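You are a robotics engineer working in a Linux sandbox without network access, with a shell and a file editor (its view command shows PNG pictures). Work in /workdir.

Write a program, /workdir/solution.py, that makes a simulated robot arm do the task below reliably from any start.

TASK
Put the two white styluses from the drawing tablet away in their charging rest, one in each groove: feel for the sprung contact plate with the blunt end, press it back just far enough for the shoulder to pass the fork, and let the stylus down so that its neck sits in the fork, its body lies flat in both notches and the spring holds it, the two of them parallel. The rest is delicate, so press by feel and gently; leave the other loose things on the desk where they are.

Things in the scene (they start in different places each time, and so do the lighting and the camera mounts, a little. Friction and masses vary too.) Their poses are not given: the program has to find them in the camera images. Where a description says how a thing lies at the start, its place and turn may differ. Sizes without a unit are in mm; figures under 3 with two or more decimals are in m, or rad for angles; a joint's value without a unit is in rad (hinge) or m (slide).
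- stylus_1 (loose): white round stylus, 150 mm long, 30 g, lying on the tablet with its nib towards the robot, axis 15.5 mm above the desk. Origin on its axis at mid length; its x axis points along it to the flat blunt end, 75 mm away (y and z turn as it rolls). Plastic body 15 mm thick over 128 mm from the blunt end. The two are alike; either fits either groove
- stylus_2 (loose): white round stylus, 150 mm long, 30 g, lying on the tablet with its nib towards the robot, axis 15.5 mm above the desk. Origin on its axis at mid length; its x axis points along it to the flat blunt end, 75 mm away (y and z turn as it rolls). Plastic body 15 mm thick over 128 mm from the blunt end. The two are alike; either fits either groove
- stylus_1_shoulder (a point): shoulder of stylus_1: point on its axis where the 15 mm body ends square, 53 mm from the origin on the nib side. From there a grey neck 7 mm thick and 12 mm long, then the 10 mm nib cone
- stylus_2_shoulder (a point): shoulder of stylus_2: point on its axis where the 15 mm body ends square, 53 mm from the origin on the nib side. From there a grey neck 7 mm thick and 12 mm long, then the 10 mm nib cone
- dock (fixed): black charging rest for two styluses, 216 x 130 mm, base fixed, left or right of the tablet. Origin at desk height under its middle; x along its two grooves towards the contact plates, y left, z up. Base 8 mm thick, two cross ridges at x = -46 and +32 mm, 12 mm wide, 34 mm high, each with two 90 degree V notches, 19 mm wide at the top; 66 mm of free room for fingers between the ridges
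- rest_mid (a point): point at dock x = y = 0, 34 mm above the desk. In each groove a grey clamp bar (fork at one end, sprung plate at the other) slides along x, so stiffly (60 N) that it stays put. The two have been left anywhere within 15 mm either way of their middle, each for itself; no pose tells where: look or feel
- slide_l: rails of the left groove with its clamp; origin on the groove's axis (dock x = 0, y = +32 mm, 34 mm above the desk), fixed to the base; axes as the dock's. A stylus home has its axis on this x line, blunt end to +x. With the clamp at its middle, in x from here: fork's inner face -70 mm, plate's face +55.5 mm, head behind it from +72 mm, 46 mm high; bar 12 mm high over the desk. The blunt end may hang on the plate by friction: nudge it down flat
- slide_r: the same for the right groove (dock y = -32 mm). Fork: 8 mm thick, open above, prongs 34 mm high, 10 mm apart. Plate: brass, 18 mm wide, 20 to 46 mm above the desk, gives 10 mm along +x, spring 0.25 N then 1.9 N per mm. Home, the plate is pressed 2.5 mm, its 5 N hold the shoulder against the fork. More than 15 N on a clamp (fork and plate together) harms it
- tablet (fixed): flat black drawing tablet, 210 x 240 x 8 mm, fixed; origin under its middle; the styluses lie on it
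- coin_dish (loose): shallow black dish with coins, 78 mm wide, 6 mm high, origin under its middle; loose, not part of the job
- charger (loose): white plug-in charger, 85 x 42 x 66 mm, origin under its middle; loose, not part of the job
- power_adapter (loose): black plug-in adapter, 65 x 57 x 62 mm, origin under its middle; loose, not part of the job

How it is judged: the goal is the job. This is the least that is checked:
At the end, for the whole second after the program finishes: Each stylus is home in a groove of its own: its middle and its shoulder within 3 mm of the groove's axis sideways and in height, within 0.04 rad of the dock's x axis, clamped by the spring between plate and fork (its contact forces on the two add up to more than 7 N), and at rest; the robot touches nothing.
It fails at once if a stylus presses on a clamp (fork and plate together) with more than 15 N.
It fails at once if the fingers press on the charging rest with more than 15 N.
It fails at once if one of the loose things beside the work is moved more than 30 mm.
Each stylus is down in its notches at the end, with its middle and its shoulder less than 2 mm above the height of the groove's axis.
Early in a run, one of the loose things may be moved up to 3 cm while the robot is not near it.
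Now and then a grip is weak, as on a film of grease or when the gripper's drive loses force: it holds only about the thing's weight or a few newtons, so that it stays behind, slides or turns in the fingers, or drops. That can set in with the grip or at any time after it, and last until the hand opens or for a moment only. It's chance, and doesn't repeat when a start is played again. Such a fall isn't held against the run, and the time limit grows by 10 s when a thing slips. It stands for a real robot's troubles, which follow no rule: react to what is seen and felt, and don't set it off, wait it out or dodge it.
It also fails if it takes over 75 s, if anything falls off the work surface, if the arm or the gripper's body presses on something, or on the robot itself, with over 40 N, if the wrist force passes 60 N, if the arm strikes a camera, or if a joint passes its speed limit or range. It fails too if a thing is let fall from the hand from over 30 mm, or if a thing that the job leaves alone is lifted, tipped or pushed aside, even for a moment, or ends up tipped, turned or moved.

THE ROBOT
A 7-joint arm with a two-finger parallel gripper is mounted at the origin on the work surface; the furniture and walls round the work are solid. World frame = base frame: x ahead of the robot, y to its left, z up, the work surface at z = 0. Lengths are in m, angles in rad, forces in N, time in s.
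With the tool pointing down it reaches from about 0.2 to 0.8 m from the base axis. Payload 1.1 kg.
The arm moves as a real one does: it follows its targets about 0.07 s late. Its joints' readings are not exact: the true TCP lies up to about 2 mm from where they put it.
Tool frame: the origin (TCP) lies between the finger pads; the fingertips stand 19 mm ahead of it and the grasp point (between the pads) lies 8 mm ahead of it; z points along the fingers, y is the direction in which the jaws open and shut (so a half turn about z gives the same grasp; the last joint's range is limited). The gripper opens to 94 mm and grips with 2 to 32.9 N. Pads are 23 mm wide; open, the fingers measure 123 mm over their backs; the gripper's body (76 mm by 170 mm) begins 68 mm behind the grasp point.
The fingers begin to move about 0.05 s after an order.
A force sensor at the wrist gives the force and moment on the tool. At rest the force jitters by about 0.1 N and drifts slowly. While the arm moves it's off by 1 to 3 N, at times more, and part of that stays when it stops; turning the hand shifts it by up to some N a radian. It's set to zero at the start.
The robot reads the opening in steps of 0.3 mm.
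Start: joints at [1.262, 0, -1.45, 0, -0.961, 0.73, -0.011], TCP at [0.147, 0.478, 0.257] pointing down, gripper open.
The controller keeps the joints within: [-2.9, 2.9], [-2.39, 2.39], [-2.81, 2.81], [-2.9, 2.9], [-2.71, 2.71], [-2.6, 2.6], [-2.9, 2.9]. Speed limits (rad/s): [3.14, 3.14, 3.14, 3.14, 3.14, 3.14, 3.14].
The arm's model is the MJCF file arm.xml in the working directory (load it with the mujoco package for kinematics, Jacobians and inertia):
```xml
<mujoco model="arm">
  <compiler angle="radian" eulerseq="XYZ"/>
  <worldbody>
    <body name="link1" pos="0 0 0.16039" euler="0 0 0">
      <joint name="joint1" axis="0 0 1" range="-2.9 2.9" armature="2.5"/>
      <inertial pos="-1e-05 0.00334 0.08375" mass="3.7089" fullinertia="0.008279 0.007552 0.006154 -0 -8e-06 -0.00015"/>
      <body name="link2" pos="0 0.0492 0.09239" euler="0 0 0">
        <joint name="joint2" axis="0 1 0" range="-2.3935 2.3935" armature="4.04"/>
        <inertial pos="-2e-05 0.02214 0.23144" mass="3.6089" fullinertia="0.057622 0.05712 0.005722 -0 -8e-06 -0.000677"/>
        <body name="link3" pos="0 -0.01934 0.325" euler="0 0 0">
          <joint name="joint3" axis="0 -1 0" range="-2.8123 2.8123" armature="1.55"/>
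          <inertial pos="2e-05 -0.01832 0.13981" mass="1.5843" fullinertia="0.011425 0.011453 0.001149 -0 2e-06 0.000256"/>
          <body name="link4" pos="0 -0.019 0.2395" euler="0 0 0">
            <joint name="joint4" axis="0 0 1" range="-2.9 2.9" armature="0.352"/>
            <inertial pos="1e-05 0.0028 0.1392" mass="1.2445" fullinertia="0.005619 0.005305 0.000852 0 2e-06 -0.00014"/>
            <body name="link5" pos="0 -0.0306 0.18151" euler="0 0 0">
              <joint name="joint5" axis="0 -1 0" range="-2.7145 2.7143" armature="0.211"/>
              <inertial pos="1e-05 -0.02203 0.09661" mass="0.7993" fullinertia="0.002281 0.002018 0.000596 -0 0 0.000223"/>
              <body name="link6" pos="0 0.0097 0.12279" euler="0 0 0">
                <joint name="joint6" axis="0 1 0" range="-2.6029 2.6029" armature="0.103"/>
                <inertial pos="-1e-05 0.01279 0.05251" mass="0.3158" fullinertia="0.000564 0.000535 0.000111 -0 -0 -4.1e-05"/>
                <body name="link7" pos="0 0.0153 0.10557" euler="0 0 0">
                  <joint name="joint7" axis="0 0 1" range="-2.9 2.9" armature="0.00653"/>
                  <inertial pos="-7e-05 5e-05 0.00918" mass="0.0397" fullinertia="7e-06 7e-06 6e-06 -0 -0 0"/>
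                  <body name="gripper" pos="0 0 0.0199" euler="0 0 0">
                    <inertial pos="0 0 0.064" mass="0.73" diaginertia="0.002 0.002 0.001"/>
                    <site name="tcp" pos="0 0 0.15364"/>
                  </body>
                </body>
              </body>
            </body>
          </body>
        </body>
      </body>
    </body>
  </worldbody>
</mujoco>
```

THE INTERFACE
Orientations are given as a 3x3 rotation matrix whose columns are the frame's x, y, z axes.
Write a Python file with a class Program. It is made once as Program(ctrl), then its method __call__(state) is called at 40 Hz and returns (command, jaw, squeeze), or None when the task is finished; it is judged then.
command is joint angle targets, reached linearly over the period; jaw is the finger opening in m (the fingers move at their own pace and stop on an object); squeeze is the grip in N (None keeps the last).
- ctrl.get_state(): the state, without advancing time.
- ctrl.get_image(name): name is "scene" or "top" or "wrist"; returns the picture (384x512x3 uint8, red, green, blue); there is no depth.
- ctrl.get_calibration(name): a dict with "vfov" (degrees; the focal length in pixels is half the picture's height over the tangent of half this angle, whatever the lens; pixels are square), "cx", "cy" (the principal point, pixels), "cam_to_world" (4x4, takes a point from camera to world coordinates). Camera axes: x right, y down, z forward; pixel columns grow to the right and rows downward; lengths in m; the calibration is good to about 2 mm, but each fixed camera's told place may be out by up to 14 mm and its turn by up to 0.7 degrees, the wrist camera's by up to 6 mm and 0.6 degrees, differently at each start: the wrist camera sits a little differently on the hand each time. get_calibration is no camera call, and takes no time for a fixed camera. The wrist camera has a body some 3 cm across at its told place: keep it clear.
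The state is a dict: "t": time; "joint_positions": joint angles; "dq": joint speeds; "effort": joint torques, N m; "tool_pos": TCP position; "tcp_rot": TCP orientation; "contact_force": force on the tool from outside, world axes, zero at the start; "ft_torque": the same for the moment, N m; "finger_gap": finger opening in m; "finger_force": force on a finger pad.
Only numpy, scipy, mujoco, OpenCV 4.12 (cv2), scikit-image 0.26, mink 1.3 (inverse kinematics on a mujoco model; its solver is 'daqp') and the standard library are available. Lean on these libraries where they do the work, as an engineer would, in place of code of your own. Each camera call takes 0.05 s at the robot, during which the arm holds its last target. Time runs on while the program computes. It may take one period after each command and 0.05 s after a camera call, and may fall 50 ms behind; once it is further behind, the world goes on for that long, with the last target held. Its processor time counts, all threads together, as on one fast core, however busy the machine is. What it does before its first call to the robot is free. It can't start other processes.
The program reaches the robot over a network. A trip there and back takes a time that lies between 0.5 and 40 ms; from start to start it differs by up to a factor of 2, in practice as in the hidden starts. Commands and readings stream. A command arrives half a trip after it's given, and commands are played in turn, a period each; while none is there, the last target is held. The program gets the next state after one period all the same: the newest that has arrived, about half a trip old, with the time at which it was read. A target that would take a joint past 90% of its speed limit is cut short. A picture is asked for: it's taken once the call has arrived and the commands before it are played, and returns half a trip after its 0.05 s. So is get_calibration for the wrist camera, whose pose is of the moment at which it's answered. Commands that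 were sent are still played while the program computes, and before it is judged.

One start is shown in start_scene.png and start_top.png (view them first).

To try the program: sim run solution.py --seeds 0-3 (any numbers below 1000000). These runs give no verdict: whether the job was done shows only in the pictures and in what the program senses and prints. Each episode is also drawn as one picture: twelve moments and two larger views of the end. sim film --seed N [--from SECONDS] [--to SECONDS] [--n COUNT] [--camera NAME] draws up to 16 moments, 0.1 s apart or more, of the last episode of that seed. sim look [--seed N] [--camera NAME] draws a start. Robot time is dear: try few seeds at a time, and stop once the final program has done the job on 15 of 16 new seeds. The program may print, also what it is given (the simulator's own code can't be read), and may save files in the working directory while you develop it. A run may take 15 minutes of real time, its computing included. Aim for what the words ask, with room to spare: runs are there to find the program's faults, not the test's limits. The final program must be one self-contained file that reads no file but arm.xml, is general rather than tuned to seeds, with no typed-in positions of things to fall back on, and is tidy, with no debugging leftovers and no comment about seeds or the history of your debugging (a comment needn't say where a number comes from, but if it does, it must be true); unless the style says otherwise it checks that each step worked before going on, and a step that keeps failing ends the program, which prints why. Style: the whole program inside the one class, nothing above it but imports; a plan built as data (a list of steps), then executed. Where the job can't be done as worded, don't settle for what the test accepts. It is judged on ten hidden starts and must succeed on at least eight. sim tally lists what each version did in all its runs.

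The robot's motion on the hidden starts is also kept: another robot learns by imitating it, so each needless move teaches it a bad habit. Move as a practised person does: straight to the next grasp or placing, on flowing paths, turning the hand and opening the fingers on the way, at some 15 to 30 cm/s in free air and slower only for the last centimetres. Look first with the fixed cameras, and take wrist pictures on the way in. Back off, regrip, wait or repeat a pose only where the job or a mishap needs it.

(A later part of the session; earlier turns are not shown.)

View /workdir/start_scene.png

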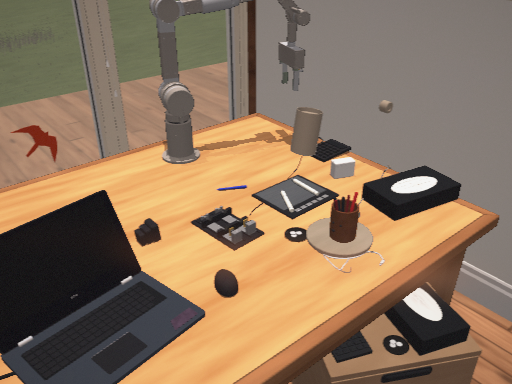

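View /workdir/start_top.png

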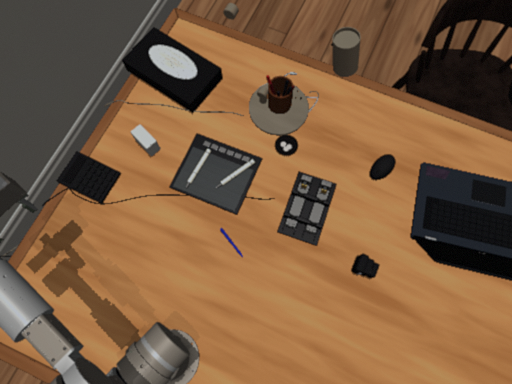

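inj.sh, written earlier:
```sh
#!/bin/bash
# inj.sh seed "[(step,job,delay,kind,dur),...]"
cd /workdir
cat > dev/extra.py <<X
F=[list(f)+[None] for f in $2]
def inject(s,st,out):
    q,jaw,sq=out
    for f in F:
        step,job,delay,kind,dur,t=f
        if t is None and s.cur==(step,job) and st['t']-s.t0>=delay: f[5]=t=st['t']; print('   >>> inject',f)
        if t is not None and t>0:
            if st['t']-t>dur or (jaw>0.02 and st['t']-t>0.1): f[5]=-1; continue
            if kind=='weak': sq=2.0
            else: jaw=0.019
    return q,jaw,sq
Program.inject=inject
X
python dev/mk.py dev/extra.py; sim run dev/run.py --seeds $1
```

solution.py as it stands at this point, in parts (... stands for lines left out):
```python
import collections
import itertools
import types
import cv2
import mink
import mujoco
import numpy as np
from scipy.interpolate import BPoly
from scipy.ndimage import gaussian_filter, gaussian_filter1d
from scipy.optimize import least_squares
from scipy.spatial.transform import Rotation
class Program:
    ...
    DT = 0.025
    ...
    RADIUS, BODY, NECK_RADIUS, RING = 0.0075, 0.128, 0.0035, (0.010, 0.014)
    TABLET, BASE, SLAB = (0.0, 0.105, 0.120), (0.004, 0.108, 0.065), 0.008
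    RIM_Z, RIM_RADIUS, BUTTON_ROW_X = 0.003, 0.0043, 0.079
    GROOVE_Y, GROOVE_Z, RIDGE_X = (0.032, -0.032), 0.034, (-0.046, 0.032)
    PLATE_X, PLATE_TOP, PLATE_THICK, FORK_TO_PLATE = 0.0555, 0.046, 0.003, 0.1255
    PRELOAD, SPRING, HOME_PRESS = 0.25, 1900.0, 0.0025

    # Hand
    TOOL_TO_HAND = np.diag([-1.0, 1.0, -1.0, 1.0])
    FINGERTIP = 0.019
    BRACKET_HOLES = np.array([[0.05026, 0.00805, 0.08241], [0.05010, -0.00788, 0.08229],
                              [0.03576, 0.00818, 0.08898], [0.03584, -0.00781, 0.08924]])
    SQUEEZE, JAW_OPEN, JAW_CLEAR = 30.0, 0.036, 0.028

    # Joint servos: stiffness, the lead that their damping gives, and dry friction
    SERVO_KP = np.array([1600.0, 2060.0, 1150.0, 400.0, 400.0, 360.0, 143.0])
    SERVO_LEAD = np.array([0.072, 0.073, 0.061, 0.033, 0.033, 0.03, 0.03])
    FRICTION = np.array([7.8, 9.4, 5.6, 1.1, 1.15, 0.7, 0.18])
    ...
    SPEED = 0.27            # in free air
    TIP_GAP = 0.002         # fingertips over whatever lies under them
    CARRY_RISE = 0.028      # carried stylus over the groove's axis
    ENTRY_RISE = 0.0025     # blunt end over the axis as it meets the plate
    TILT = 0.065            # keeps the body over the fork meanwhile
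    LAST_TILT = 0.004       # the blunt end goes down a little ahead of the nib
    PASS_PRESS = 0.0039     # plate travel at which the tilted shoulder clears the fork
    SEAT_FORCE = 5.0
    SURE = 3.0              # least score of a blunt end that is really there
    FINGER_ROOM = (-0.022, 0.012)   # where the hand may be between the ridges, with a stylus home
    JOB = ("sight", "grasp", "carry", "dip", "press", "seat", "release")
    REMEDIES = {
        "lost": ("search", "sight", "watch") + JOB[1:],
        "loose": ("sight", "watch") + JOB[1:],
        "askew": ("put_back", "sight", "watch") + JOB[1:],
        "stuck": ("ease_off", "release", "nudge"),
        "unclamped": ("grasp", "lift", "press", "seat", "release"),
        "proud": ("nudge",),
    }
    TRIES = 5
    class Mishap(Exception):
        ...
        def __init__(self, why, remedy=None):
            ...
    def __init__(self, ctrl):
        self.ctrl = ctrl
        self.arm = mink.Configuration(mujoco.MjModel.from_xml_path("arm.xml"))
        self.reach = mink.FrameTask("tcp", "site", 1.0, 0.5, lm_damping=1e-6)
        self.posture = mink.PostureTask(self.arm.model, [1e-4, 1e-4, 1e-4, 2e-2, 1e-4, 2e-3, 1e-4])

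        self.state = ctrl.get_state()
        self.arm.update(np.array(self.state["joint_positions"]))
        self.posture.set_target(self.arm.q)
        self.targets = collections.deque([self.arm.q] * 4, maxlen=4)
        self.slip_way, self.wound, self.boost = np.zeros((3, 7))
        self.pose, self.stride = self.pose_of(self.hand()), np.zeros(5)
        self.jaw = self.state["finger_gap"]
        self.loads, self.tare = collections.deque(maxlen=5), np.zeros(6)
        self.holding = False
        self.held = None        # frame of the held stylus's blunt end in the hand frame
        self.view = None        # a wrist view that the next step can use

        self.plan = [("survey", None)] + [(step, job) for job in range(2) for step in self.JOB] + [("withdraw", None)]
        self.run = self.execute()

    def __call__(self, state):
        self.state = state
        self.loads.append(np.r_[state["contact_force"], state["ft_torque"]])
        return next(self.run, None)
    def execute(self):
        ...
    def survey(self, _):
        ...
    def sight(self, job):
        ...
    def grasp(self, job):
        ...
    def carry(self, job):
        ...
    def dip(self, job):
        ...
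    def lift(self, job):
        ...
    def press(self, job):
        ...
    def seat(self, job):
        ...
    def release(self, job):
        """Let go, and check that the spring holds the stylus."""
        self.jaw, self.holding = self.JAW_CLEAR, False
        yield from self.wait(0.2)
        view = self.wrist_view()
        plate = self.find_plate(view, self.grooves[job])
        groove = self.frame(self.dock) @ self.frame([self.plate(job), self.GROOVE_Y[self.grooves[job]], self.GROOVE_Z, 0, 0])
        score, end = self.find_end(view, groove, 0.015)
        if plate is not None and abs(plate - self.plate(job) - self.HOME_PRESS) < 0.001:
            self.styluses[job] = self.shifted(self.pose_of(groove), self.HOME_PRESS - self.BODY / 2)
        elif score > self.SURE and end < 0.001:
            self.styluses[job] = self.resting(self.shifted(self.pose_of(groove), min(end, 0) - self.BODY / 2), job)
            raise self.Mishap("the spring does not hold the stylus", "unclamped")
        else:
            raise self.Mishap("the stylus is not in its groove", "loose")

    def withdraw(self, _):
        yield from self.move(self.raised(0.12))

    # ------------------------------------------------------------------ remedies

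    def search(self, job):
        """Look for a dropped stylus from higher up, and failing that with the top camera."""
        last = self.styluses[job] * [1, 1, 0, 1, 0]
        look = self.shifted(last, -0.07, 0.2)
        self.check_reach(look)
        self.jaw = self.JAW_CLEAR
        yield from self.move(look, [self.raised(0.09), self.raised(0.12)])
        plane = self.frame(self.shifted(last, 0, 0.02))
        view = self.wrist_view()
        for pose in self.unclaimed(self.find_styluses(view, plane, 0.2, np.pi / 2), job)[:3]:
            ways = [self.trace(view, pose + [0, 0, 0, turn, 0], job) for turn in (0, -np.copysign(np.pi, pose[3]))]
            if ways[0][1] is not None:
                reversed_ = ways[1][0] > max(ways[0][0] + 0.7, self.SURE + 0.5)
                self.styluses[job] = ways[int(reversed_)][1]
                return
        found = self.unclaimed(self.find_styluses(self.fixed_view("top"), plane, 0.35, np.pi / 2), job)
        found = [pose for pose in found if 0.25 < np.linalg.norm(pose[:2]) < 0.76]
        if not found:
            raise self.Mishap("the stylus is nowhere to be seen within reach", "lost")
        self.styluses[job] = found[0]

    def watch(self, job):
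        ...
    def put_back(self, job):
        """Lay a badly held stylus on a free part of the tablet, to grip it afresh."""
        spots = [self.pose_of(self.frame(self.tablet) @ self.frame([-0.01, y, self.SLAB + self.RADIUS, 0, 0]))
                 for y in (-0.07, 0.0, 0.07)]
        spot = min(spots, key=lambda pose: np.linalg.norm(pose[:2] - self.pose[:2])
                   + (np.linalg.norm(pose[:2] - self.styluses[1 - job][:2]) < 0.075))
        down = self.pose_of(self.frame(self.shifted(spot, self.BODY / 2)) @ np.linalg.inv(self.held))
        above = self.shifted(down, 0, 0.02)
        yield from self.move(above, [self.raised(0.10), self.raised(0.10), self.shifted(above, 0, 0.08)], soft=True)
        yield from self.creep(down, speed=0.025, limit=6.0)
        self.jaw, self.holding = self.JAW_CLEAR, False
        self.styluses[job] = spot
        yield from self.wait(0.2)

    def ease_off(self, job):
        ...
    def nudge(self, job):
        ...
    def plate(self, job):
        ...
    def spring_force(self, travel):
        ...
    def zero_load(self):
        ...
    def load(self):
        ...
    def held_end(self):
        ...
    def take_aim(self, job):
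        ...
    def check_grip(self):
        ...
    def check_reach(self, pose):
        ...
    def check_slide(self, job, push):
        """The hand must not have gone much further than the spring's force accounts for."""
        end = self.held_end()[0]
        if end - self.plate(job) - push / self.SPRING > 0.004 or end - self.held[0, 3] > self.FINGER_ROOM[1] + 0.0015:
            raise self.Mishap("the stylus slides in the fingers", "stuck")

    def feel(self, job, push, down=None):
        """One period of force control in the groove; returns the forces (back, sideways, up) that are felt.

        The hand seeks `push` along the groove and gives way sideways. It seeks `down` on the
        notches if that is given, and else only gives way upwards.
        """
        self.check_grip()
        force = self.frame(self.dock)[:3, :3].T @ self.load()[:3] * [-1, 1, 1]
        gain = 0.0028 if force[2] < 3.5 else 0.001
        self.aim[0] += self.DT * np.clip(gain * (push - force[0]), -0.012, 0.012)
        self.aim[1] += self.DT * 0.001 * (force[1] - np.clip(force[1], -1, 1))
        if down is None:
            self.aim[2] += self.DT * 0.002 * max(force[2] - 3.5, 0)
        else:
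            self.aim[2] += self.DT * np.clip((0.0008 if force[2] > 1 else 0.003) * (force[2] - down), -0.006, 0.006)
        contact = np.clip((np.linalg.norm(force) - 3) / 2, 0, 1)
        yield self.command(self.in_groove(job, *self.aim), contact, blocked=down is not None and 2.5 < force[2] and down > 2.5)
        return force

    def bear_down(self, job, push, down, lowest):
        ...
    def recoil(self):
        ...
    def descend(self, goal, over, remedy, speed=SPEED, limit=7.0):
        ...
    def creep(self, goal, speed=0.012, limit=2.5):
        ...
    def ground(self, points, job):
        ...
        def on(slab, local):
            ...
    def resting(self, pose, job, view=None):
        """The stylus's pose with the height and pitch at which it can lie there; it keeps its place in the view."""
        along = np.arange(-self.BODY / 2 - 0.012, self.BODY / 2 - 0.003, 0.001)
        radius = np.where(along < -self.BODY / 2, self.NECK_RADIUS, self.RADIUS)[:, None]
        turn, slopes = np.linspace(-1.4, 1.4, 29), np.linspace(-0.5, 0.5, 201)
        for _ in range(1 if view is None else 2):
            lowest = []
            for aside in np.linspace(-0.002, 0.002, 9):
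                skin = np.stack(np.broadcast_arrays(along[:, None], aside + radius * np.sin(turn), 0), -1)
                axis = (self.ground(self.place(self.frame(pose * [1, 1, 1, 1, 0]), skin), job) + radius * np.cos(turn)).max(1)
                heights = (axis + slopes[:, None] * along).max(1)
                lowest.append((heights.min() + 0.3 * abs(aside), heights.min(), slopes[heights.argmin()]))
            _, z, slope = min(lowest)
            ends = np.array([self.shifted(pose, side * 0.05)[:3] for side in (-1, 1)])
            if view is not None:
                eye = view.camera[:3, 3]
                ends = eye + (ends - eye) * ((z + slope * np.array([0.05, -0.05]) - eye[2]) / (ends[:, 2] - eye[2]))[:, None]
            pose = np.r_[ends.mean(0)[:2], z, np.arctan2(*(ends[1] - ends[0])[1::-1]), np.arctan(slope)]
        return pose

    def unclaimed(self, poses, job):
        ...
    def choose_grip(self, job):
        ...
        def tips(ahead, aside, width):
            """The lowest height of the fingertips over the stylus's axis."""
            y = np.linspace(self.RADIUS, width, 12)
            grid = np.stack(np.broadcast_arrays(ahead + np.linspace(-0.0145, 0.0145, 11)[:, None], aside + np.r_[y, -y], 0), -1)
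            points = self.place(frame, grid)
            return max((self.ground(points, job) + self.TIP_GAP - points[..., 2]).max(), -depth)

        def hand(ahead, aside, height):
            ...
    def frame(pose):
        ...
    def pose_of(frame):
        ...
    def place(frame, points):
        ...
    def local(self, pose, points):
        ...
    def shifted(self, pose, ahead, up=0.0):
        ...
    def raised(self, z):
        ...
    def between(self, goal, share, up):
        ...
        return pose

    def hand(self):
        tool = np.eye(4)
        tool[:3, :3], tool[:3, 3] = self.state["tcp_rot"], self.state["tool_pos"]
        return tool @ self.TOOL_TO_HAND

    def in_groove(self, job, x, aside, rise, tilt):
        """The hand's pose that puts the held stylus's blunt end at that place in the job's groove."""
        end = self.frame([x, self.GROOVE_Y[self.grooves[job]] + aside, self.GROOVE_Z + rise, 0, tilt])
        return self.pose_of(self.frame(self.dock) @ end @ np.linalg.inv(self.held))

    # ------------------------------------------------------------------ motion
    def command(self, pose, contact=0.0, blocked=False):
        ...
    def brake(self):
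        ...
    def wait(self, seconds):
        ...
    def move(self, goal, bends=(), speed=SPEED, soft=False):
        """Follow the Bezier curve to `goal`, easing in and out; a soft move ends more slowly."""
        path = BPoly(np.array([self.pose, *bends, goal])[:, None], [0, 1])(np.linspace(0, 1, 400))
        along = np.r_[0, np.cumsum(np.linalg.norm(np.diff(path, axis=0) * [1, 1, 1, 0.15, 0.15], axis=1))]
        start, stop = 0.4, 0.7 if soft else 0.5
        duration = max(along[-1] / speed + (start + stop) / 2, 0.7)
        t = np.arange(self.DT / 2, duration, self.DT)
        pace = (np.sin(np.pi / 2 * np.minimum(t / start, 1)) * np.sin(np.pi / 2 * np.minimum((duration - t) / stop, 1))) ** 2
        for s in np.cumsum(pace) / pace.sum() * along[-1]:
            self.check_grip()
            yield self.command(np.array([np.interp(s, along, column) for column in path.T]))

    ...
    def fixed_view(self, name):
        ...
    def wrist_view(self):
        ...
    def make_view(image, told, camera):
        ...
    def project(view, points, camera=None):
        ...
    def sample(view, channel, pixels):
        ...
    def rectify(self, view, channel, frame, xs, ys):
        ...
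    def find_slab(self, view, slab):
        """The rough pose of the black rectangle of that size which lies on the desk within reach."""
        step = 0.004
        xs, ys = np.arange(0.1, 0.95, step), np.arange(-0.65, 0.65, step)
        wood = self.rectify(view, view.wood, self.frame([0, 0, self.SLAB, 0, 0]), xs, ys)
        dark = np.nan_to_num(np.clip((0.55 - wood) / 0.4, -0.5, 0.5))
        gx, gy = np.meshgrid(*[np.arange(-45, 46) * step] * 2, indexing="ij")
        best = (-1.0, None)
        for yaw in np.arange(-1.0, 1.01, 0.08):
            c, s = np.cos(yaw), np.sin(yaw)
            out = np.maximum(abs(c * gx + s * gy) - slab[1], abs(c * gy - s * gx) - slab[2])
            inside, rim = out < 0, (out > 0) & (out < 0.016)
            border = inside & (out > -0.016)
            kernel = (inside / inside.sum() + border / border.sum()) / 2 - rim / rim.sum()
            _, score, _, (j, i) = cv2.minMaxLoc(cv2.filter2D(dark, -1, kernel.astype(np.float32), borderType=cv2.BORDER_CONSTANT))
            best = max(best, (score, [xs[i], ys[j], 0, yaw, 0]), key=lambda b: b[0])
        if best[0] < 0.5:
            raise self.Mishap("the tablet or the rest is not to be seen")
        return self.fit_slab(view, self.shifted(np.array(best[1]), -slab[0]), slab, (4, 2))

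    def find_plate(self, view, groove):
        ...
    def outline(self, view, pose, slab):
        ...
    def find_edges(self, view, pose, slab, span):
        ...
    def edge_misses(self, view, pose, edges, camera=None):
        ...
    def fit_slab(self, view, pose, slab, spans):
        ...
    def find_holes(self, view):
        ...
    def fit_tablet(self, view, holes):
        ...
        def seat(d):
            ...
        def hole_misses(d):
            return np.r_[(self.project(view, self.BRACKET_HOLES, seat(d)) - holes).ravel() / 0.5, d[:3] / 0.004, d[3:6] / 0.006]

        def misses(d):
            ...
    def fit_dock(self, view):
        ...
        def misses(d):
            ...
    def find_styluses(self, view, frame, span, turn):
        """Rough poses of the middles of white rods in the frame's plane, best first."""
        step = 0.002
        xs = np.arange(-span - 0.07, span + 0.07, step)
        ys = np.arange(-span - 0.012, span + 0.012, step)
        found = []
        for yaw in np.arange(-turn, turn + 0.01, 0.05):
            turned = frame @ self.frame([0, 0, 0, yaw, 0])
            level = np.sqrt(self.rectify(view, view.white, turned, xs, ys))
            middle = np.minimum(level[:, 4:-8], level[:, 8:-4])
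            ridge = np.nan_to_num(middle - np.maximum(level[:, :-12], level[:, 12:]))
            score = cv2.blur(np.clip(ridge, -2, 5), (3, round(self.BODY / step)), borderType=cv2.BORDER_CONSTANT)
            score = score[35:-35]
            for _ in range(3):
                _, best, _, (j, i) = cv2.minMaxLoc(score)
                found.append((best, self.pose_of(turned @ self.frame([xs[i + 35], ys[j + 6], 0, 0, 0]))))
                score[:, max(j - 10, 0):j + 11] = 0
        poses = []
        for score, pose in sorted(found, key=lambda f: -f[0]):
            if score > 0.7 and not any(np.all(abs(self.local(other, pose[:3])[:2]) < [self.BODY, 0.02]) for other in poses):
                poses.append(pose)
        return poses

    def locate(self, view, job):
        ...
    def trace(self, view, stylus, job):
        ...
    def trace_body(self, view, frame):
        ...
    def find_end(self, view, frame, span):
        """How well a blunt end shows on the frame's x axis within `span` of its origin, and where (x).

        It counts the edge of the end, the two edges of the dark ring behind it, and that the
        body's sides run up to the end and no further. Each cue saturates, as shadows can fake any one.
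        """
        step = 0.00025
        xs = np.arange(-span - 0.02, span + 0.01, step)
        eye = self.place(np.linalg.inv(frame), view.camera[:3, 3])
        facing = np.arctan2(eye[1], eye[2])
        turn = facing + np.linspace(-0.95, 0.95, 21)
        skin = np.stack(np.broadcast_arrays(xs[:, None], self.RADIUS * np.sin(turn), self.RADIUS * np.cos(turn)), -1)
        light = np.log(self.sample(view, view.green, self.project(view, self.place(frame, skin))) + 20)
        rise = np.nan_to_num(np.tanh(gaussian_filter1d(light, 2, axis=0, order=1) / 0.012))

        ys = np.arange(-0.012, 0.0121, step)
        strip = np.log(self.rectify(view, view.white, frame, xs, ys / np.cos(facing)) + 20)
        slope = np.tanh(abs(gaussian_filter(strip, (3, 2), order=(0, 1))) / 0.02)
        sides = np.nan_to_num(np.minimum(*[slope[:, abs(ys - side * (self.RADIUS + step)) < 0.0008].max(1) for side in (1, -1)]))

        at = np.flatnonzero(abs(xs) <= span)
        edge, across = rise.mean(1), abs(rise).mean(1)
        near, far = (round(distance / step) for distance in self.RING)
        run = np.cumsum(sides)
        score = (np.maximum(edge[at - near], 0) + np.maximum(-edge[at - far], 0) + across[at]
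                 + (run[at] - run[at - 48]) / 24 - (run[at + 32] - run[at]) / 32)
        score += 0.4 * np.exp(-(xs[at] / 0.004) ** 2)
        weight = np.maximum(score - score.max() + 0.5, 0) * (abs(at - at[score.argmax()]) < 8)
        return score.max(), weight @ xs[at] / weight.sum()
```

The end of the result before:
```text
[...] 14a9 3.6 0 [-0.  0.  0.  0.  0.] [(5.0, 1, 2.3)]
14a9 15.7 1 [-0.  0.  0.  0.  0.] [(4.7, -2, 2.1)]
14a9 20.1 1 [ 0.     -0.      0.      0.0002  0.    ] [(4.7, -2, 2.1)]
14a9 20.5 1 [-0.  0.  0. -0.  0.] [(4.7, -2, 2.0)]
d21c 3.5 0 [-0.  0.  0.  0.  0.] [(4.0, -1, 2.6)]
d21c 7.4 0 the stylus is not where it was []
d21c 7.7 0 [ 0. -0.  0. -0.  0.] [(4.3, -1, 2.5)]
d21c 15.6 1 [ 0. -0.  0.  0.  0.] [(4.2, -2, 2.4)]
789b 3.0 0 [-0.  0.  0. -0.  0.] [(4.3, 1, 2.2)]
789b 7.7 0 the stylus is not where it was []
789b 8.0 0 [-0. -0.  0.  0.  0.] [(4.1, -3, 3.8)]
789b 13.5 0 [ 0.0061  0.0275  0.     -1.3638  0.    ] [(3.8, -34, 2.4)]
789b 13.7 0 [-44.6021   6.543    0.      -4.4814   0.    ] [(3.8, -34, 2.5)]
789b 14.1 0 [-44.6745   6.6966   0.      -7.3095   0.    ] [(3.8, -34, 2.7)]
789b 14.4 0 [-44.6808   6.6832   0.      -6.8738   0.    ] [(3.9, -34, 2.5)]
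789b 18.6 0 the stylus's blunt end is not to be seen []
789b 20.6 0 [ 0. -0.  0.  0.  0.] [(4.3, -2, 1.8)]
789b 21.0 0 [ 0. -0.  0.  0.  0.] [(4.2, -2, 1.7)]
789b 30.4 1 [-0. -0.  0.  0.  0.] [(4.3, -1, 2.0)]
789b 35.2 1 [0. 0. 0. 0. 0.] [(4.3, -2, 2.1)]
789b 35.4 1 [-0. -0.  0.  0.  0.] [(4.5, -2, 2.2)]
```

```bash
cd /workdir; dev/inj.sh 13 "[('seat',0,1.05,'weak',99),('carry',1,1.05,'open',0.3)]"; dev/inj.sh 14 "[('seat',0,0.6,'open',0.3),('carry',1,0.45,'open',0.3)]"
```

```text
seed 13: ran (33.26 s, 0.89 s of it while the program computed)
  peaks (forces smoothed over 0.04 s; joint_speed as a share of its limit): {'wrist_N': 8.96, 'joint_speed': 0.33}
  printed:
    3.37 survey None mount [ 72.09  -5.2  130.79] tab [ 540.86 -113.99    0.04  -89.22    0.  ] dock [ 571.99  193.95    0.04 -299.27    0.  ] pl [72.04 50.28]
    3.37 sight 0 [563.69 -64.12  15.54 365.4    0.  ]
    4.97 grasp 0 held [ 69.32   0.   -13.68   0.     0.  ] gap 14.5 end [ 5.08 -1.29]
    6.72 carry 0 dock [ 568.59  191.71    0.12 -296.72    0.  ] pl [69.58 50.28] held [ 69.32   0.   -13.68   0.     0.  ] end [4.9 0. ]
    7.62 dip 0 
    8.52 press 0 end [73.11 31.59 35.64  0.4  69.48] felt-seen -0.20 F [-7.34  0.38  0.1 ] M [0.04 1.34 0.  ]
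       >>> inject ['seat', 0, 1.05, 'weak', 99, 9.5667]
    10.79 seat 0 end [79.66 32.07 30.97 -2.12  4.62] felt-seen 8.47 F [-3.31  2.61  2.08] M [0.45 0.67 0.04]
    'seat' failed: the notches were not felt where they are
    11.04 ease_off 0 end [79.93 30.5  31.01 -1.69  0.58] felt-seen 11.15 F [1.28 4.34 0.97] M [ 0.74 -0.22  0.01]
    11.24 release 0 pressed 2.5378310588294872 end [4.59 2.09]
    14.64 nudge 0 end [-7.11 32.69 42.88  0.65 -0.04] felt-seen -76.47 F [ 0.16 -0.15 -0.26] M [ 0.    0.02 -0.  ]
    16.59 sight 1 [ 540.07 -169.11   15.54  -87.11    0.  ]
    17.77 grasp 1 held [ 61.51   0.   -13.03   0.     0.  ] gap 14.5 end [ 5.17 -0.41]
       >>> inject ['carry', 1, 1.05, 'open', 0.3, 18.8167]
    19.27 carry 1 dock [ 568.59  191.71    0.12 -296.72    0.  ] pl [69.58 50.28] held [ 61.51   0.   -13.03   0.     0.  ] end [ 5.17 -0.41]
    'carry' failed: the stylus slipped out of the fingers
    20.34 search 1 [ 553.49   92.62    7.54 -218.63    0.  ]
    21.69 sight 1 [ 552.6    93.06    7.54 -219.62    0.  ]
    21.94 watch 1 [ 552.6    93.03    7.54 -219.99    0.  ]
    23.68 grasp 1 held [ 61.42   0.   -13.41   0.     0.  ] gap 14.2 end [ 5.12 -0.49]
    24.65 carry 1 dock [ 568.25  191.56   -0.07 -291.47    0.  ] pl [69.58 48.97] held [ 61.42   0.   -13.41   0.     0.  ] end [ 5.07 -0.04]
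    25.58 dip 1 
    26.41 press 1 end [ 52.12 -32.44  35.72   0.35  69.36] felt-seen -0.47 F [-7.15  0.79  0.55] M [ 0.04  1.26 -0.  ]
    28.71 seat 1 end [ 51.58 -31.59  32.25   0.56   1.64] felt-seen -0.50 F [-6.16  0.31  5.33] M [ 0.03  0.92 -0.01]
    28.91 release 1 pressed 2.3330681886463283 end [4.57 2.17]
    29.68 withdraw None 
    31.91 inspect None 
    id f0ce
seed 13 drawn, picture: /workdir/pics/film_26_13.png
1 run
seed 14: ran (29.62 s, 0.82 s of it while the program computed)
  peaks (forces smoothed over 0.04 s; joint_speed as a share of its limit): {'wrist_N': 10.98, 'joint_speed': 0.23}
  printed:
    2.87 survey None mount [ 74.26  -5.95 132.79] tab [ 568.11  148.57    0.24 -131.94    0.  ] dock [ 576.19 -142.42    0.24 -180.15    0.  ] pl [46.23 65.8 ]
    2.87 sight 0 [ 576.     98.48   15.74 -438.78    0.  ]
    4.42 grasp 0 held [ 67.43   0.   -13.78   0.     0.  ] gap 14.5 end [ 4.26 -0.69]
    6.05 carry 0 dock [ 573.07 -142.34    0.46 -187.6     0.  ] pl [46.23 64.97] held [ 67.43   0.   -13.78   0.     0.  ] end [ 5.11 -0.04]
    6.95 dip 0 
    7.83 press 0 end [ 68.53 -31.81  35.46  -0.46  70.5 ] felt-seen -0.10 F [-7.2  -1.    0.89] M [-0.18  1.28 -0.05]
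       >>> inject ['seat', 0, 0.6, 'open', 0.3, 8.425]
    8.53 seat 0 end [ 73.59 -32.    37.71   1.02  11.94] felt-seen 9.02 F [ 0.51 -0.35  0.43] M [-0.02  0.04  0.  ]
    'seat' failed: the stylus slides in the fingers
    8.93 ease_off 0 end [ 74.1  -32.69  38.56  -2.27   5.77] felt-seen 9.52 F [ 0.5  -0.42  0.97] M [-0.07 -0.07 -0.05]
    9.12 release 0 pressed 2.6854002533108905 end [4.66 2.01]
    12.47 nudge 0 end [ -6.29 -31.36  42.77   1.29  -0.59] felt-seen -71.18 F [-0.09 -0.04  0.14] M [-0. -0. -0.]
    14.32 sight 1 [588.26 201.2   15.74 217.51   0.  ]
    15.48 grasp 1 held [ 60.26   0.   -13.32   0.     0.  ] gap 14.5 end [ 5.22 -0.03]
       >>> inject ['carry', 1, 0.45, 'open', 0.3, 15.9417]
    16.39 carry 1 dock [ 573.07 -142.34    0.46 -187.6     0.  ] pl [46.23 64.97] held [ 60.26   0.   -13.32   0.     0.  ] end [ 5.22 -0.03]
    'carry' failed: the stylus slipped out of the fingers
    17.47 search 1 [615.08  10.8   12.86 123.82 -79.83]
    18.83 sight 1 [616.77 -25.7    7.74 -39.19   0.  ]
    19.13 watch 1 [616.91 -25.7    7.74 -39.84   0.  ]
    20.36 grasp 1 held [ 60.2    0.   -13.64   0.     0.  ] gap 14.5 end [ 5.15 -0.09]
    21.43 carry 1 dock [ 573.05 -142.18    0.41 -187.4     0.  ] pl [45.81 64.97] held [ 60.2    0.   -13.64   0.     0.  ] end [ 5.13 -0.02]
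    22.36 dip 1 
    23.26 press 1 end [49.2  31.82 35.31 -1.03 70.94] felt-seen -0.35 F [-7.35  0.72  0.18] M [0.1  1.28 0.02]
    25.26 seat 1 end [48.79 31.82 33.66  0.02 -0.86] felt-seen -0.13 F [-6.15 -0.95  5.93] M [-0.22  1.16  0.04]
    25.46 release 1 pressed 2.538357929906518 end [4.65 1.9 ]
    26.24 withdraw None 
    28.27 inspect None 
    id 1696
seed 14 drawn, picture: /workdir/pics/film_27_14.png
1 run
```

```bash
cd /workdir; python - <<'E'
s=open('solution.py').read()
def R(a,b):
    global s
    assert s.count(a)==1,a
    s=s.replace(a,b)
R("""        above = self.shifted(down, 0, 0.02)
        yield from self.move(above, [self.raised(0.10), self.raised(0.10), self.shifted(above, 0, 0.08)], soft=True)
        yield from self.creep(down, speed=0.025, limit=6.0)""","""        above = self.shifted(down, 0, 0.035)
        yield from self.move(above, [self.raised(0.11), self.raised(0.11), self.shifted(above, 0, 0.07)], soft=True)
        yield from self.creep(down, speed=0.03, limit=6.0)""")
R("""                reversed_ = ways[1][0] > max(ways[0][0] + 0.7, self.SURE + 0.5)
                self.styluses[job] = ways[int(reversed_)][1]""","""                turned_round = ways[1][0] > max(ways[0][0] + 0.7, self.SURE + 0.5)
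                self.styluses[job] = ways[int(turned_round)][1]""")
R("""        self.plan = [("survey", None)] + [(step, job) for job in range(2) for step in self.JOB] + [("withdraw", None)]
""","""        jobs = [(step, job) for job in range(2) for step in self.JOB]
        self.plan = [("survey", None), *jobs, ("withdraw", None)]
""")
R("""        groove = self.frame(self.dock) @ self.frame([self.plate(job), self.GROOVE_Y[self.grooves[job]], self.GROOVE_Z, 0, 0])
""","""        groove = self.groove_frame(job, self.plate(job))
""")
R("""        end = self.frame([x, self.GROOVE_Y[self.grooves[job]] + aside, self.GROOVE_Z + rise, 0, tilt])
        return self.pose_of(self.frame(self.dock) @ end @ np.linalg.inv(self.held))
""","""        return self.pose_of(self.groove_frame(job, x, aside, rise, tilt) @ np.linalg.inv(self.held))
""")
R("""    def in_groove(self,""","""    def groove_frame(self, job, x, aside=0.0, rise=0.0, tilt=0.0):
        y, z = self.GROOVE_Y[self.grooves[job]] + aside, self.GROOVE_Z + rise
        return self.frame(self.dock) @ self.frame([x, y, z, 0, tilt])

    def in_groove(self,""")
R("""        yield self.command(self.in_groove(job, *self.aim), contact, blocked=down is not None and 2.5 < force[2] and down > 2.5)
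""","""        blocked = down is not None and min(force[2], down) > 2.5
        yield self.command(self.in_groove(job, *self.aim), contact, blocked)
""")
R("""        if end - self.plate(job) - push / self.SPRING > 0.004 or end - self.held[0, 3] > self.FINGER_ROOM[1] + 0.0015:
""","""        excess = end - self.plate(job) - push / self.SPRING
        if excess > 0.004 or end - self.held[0, 3] > self.FINGER_ROOM[1] + 0.0015:
""")
R("""                axis = (self.ground(self.place(self.frame(pose * [1, 1, 1, 1, 0]), skin), job) + radius * np.cos(turn)).max(1)
""","""                under = self.ground(self.place(self.frame(pose * [1, 1, 1, 1, 0]), skin), job)
                axis = (under + radius * np.cos(turn)).max(1)
""")
R("""                ends = eye + (ends - eye) * ((z + slope * np.array([0.05, -0.05]) - eye[2]) / (ends[:, 2] - eye[2]))[:, None]
""","""                stretch = (z + slope * np.array([0.05, -0.05]) - eye[2]) / (ends[:, 2] - eye[2])
                ends = eye + (ends - eye) * stretch[:, None]
""")
R("""            grid = np.stack(np.broadcast_arrays(ahead + np.linspace(-0.0145, 0.0145, 11)[:, None], aside + np.r_[y, -y], 0), -1)
""","""            x = ahead + np.linspace(-0.0145, 0.0145, 11)[:, None]
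            grid = np.stack(np.broadcast_arrays(x, aside + np.r_[y, -y], 0), -1)
""")
R("""        pace = (np.sin(np.pi / 2 * np.minimum(t / start, 1)) * np.sin(np.pi / 2 * np.minimum((duration - t) / stop, 1))) ** 2
""","""        pace = np.prod(np.sin(np.pi / 2 * np.minimum([t / start, (duration - t) / stop], 1)) ** 2, axis=0)
""")
R("""            _, score, _, (j, i) = cv2.minMaxLoc(cv2.filter2D(dark, -1, kernel.astype(np.float32), borderType=cv2.BORDER_CONSTANT))
""","""            match = cv2.filter2D(dark, -1, kernel.astype(np.float32), borderType=cv2.BORDER_CONSTANT)
            _, score, _, (j, i) = cv2.minMaxLoc(match)
""")
R("""            return np.r_[(self.project(view, self.BRACKET_HOLES, seat(d)) - holes).ravel() / 0.5, d[:3] / 0.004, d[3:6] / 0.006]
""","""            pixels = self.project(view, self.BRACKET_HOLES, seat(d)) - holes
            return np.r_[pixels.ravel() / 0.5, d[:3] / 0.004, d[3:6] / 0.006]
""")
R("""            if score > 0.7 and not any(np.all(abs(self.local(other, pose[:3])[:2]) < [self.BODY, 0.02]) for other in poses):
""","""            known = any(np.all(abs(self.local(other, pose[:3])[:2]) < [self.BODY, 0.02]) for other in poses)
            if score > 0.7 and not known:
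""")
R("""        sides = np.nan_to_num(np.minimum(*[slope[:, abs(ys - side * (self.RADIUS + step)) < 0.0008].max(1) for side in (1, -1)]))
""","""        left, right = (slope[:, abs(ys - side * (self.RADIUS + step)) < 0.0008].max(1) for side in (1, -1))
        sides = np.nan_to_num(np.minimum(left, right))
""")
R("""    def withdraw(self, _):
""","""    def withdraw(self, _):
        \"\"\"Lift the hand clear of the rest.\"\"\"
""")
R("""    BRACKET_HOLES = np""","""    # Holes in the camera bracket, in the hand frame: they show how the camera really sits.
    BRACKET_HOLES = np""")
open('solution.py','w').write(s)
E
awk 'length>120{print FILENAME": "FNR": "length}' solution.py; python -m pyflakes solution.py 2>&1 | head; for c in $(grep -oE '\b[A-Z][A-Z_]{2,}\b' solution.py | sort -u); do n=$(grep -cE "\b$c\b" solution.py); [ $n -lt 2 ] && echo unused $c; done; python dev/mk.py; sim run dev/run.py --seeds 100-103
```

```text
solution.py: 859: 121
unused INTER_LINEAR
unused MORPH_CLOSE
seed 100: ran (23.64 s, 0.53 s of it while the program computed)
  peaks (forces smoothed over 0.04 s; joint_speed as a share of its limit): {'wrist_N': 8.69, 'joint_speed': 0.22}
  printed:
    2.92 survey None mount [ 75.05  -8.5  132.85] tab [542.33 122.87  -0.26 -54.72   0.  ] dock [ 566.63 -195.79   -0.26 -103.1     0.  ] pl [61.56 47.51]
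    2.92 sight 0 [ 539.78   67.75   15.24 -299.1     0.  ]
    4.49 grasp 0 held [ 60.18   0.   -13.73   0.     0.  ] gap 14.5 end [ 5.11 -0.62]
    6.19 carry 0 dock [ 566.28 -197.39   -0.25  -98.74    0.  ] pl [61.56 46.28] held [ 60.18   0.   -13.73   0.     0.  ] end [ 4.99 -0.02]
    7.12 dip 0 
    7.99 press 0 end [ 49.69 -31.69  35.45  -0.04  70.24] felt-seen -0.34 F [-7.37 -0.6   0.46] M [-0.15  1.28 -0.03]
    9.92 seat 0 end [ 49.28 -32.2   34.06  -0.39  -0.36] felt-seen -0.06 F [-6.05  0.9   5.74] M [ 0.18  1.09 -0.  ]
    10.12 release 0 pressed 2.442990620796212 end [4.4  2.14]
    12.22 sight 1 [556.4  184.5   15.24  95.75   0.  ]
    13.41 grasp 1 held [ 66.13   0.   -13.28   0.     0.  ] gap 14.5 end [ 5.08 -0.29]
    15.31 carry 1 dock [ 566.31 -197.2    -0.16 -100.65    0.  ] pl [60.32 46.28] held [ 66.13   0.   -13.28   0.     0.  ] end [ 4.94 -0.04]
    16.21 dip 1 
    17.13 press 1 end [63.79 31.75 35.36 -0.71 70.6 ] felt-seen -0.29 F [-7.4   0.99  0.66] M [0.14 1.33 0.04]
    19.28 seat 1 end [63.15 32.05 33.77  0.6  -0.52] felt-seen 0.02 F [-5.58 -0.37  6.01] M [-0.07  1.11  0.03]
    19.48 release 1 pressed 2.4241654685473875 end [4.43 2.41]
    20.26 withdraw None 
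    22.29 inspect None 
    id 9486
seed 101: ran (29.7 s, 0.38 s of it while the program computed)
  peaks (forces smoothed over 0.04 s; joint_speed as a share of its limit): {'wrist_N': 11.83, 'joint_speed': 0.19}
  printed:
    2.86 survey None mount [ 73.57  -7.93 131.88] tab [544.9  112.34  -0.61   1.03   0.  ] dock [ 571.29 -188.73   -0.61  -82.82    0.  ] pl [66.62 71.03]
    2.86 sight 0 [ 554.6    47.34   14.89 -168.33    0.  ]
    4.41 grasp 0 held [ 69.54   0.   -13.76   0.     0.  ] gap 14.5 end [ 4.66 -0.68]
    6.01 carry 0 dock [ 570.35 -190.09   -0.5   -75.56    0.  ] pl [66.62 70.11] held [ 69.54   0.   -13.76   0.     0.  ] end [4.39 0.42]
    6.91 dip 0 
    7.81 press 0 end [ 73.71 -31.84  35.6   -0.13  69.83] felt-seen -0.10 F [-7.27 -0.88  0.65] M [-0.19  1.28 -0.05]
    9.48 seat 0 end [ 73.98 -31.93  36.52   0.44  -1.34] felt-seen 1.10 F [-5.5   1.61  5.81] M [0.31 0.98 0.03]
    'seat' failed: the notches were not felt where they are
    9.76 ease_off 0 end [ 72.54 -32.17  36.81  -1.41  -3.41] felt-seen 4.08 F [2.9  3.93 1.71] M [ 0.75 -0.57  0.09]
    9.96 release 0 pressed 2.74513958461782 end [4.17 2.45]
    13.11 nudge 0 end [ -6.16 -31.49  43.85  -0.01  -0.86] felt-seen -76.23 F [-0.18 -0.13  0.04] M [ 0.   -0.01 -0.  ]
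    15.06 sight 1 [544.27 177.3   14.89 204.56   0.  ]
    16.19 grasp 1 held [ 68.34   0.   -13.17   0.     0.  ] gap 14.5 end [ 4.53 -0.11]
    18.04 carry 1 dock [ 570.67 -189.96   -0.06  -77.52    0.  ] pl [66.14 70.11] held [ 68.34   0.   -13.17   0.     0.  ] end [ 4.69 -0.25]
    18.94 dip 1 
    20.09 press 1 end [73.44 32.1  35.59  0.2  70.18] felt-seen 4.00 F [-6.5  -0.32  0.89] M [-0.06  1.17 -0.01]
    'press' failed: the stylus slides in the fingers
    20.92 ease_off 1 end [70.83 29.49 36.83 -3.71 28.27] felt-seen 4.34 F [-0.91  0.79  1.91] M [ 0.14  0.28 -0.05]
    21.12 release 1 pressed 0.3629792503452023 end [4.1  0.34]
    'release' failed: the spring does not hold the stylus
    22.05 grasp 1 held [ 67.9    0.   -13.57   0.     0.  ] gap 14.2 end [ 4.1  -0.36]
    22.50 lift 1 
    23.18 press 1 end [69.89 32.13 35.43  0.03 70.28] felt-seen -0.08 F [-7.51 -0.06  0.85] M [0.01 1.32 0.  ]
    25.35 seat 1 end [69.29 31.91 33.45 -0.33  0.19] felt-seen -0.33 F [-6.85  1.66  9.45] M [ 0.3   1.32 -0.01]
    25.55 release 1 pressed 2.6304918747529076 end [4.06 2.37]
    26.32 withdraw None 
    28.35 inspect None 
    id c2a6
seed 102: ran (26.75 s, 0.41 s of it while the program computed)
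  peaks (forces smoothed over 0.04 s; joint_speed as a share of its limit): {'wrist_N': 10.91, 'joint_speed': 0.24}
  printed:
    3.42 survey None mount [ 69.12  -9.27 138.75] tab [ 533.81 -139.23    0.17 -144.05    0.  ] dock [535.42 147.11   0.17 109.96   0.  ] pl [70.19 59.07]
    3.42 sight 0 [535.96 -80.87  15.67 334.22   0.  ]
    4.93 grasp 0 held [ 69.72   0.   -13.7    0.     0.  ] gap 14.5 end [ 5.12 -0.15]
    6.51 carry 0 dock [535.71 146.44   0.1  112.97   0.  ] pl [67.14 59.07] held [ 69.72   0.   -13.7    0.     0.  ] end [ 4.43 -0.05]
    7.41 dip 0 
    8.33 press 0 end [71.09 31.86 35.5   0.24 69.97] felt-seen 0.26 F [-7.26  0.89  0.47] M [0.18 1.31 0.06]
    9.96 seat 0 end [71.31 32.27 36.2  -0.15 -0.53] felt-seen 1.07 F [-6.13  1.1   5.8 ] M [ 0.18  1.11 -0.  ]
    'seat' failed: the notches were not felt where they are
    10.26 ease_off 0 end [69.86 32.92 36.29  3.33 -4.5 ] felt-seen 4.09 F [ 2.36 -0.22  1.25] M [-0.08 -0.48 -0.03]
    10.46 release 0 pressed 2.4133677372257383 end [4.74 2.6 ]
    13.73 nudge 0 end [-6.43 32.3  43.01  0.87 -0.71] felt-seen -73.66 F [-0.4  -0.11  0.03] M [ 0.  0. -0.]
    15.61 sight 1 [ 535.74 -203.07   15.67 -124.03    0.  ]
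    16.74 grasp 1 held [ 65.41   0.   -13.06   0.     0.  ] gap 14.5 end [ 5.2  -0.02]
    18.52 carry 1 dock [535.34 146.31  -0.32 113.14   0.  ] pl [67.14 56.47] held [ 65.41   0.   -13.06   0.     0.  ] end [ 4.9  -0.08]
    19.43 dip 1 
    20.35 press 1 end [ 60.12 -32.17  35.43  -0.16  70.72] felt-seen -0.08 F [-7.32  0.26  1.34] M [0.01 1.31 0.01]
    22.20 seat 1 end [ 59.86 -31.76  34.86   0.32  -0.76] felt-seen 0.51 F [-5.72  0.75  5.74] M [ 0.1   1.1  -0.04]
    22.40 release 1 pressed 2.5731353751941297 end [4.63 2.37]
    23.18 withdraw None 
    25.40 inspect None 
    id d470
seed 103: ran (27.21 s, 0.39 s of it while the program computed)
  peaks (forces smoothed over 0.04 s; joint_speed as a share of its limit): {'wrist_N': 10.86, 'joint_speed': 0.22}
  printed:
    3.34 survey None mount [ 73.38  -5.35 133.93] tab [ 570.56 -125.66   -0.27  160.57    0.  ] dock [551.77 214.98  -0.27  -1.24   0.  ] pl [60.95 57.71]
    3.34 sight 0 [567.97 -65.6   15.23 152.9    0.  ]
    4.90 grasp 0 held [ 65.93   0.   -13.77   0.     0.  ] gap 14.5 end [ 4.99 -0.25]
    6.67 carry 0 dock [550.64 215.73  -0.26  -6.27   0.  ] pl [60.11 57.71] held [ 65.93   0.   -13.77   0.     0.  ] end [ 5.02 -0.14]
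    7.58 dip 0 
    8.50 press 0 end [63.81 31.76 35.63  0.1  69.7 ] felt-seen -0.00 F [-7.28  0.31  0.92] M [0.11 1.31 0.04]
    10.55 seat 0 end [63.2  32.09 33.96  0.15  0.87] felt-seen 0.04 F [-6.06 -1.    8.42] M [-0.17  1.21  0.03]
    10.75 release 0 pressed 2.6870277163077994 end [4.1  2.46]
    12.93 sight 1 [ 599.72 -176.79   15.23  277.87    0.  ]
    14.00 grasp 1 held [ 64.43   0.   -13.3    0.     0.  ] gap 14.5 end [ 4.98 -0.45]
    15.98 carry 1 dock [550.58 215.56  -0.19  -3.75   0.  ] pl [60.11 57.01] held [ 64.43   0.   -13.3    0.     0.  ] end [4.98 0.32]
    16.91 dip 1 
    17.83 press 1 end [ 60.71 -32.08  35.5    0.31  70.13] felt-seen -0.01 F [-7.31  1.5   0.75] M [0.25 1.36 0.05]
    19.18 seat 1 end [ 61.2  -31.9   37.2   -0.04   0.31] felt-seen 0.21 F [-7.82 -1.44  5.64] M [-0.31  1.67  0.03]
    'seat' failed: the notches were not felt where they are
    19.51 ease_off 1 end [ 59.64 -31.81  37.41  -0.04  -2.3 ] felt-seen 2.45 F [-0.59 -5.89  3.05] M [-1.15  0.27  0.04]
    19.71 release 1 pressed 2.723094230812885 end [4.36 2.45]
    22.93 nudge 1 end [ -5.66 -32.19  43.49   0.22  -1.01] felt-seen -62.65 F [-0.21 -0.09  0.28] M [-0.01  0.01  0.  ]
    23.63 withdraw None 
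    25.86 inspect None 
    id 6828
seed 100 drawn, picture: /workdir/pics/film_31_100.png
seed 101 drawn, picture: /workdir/pics/film_31_101.png
seed 102 drawn, picture: /workdir/pics/film_31_102.png
seed 103 drawn, picture: /workdir/pics/film_31_103.png
4 run
```

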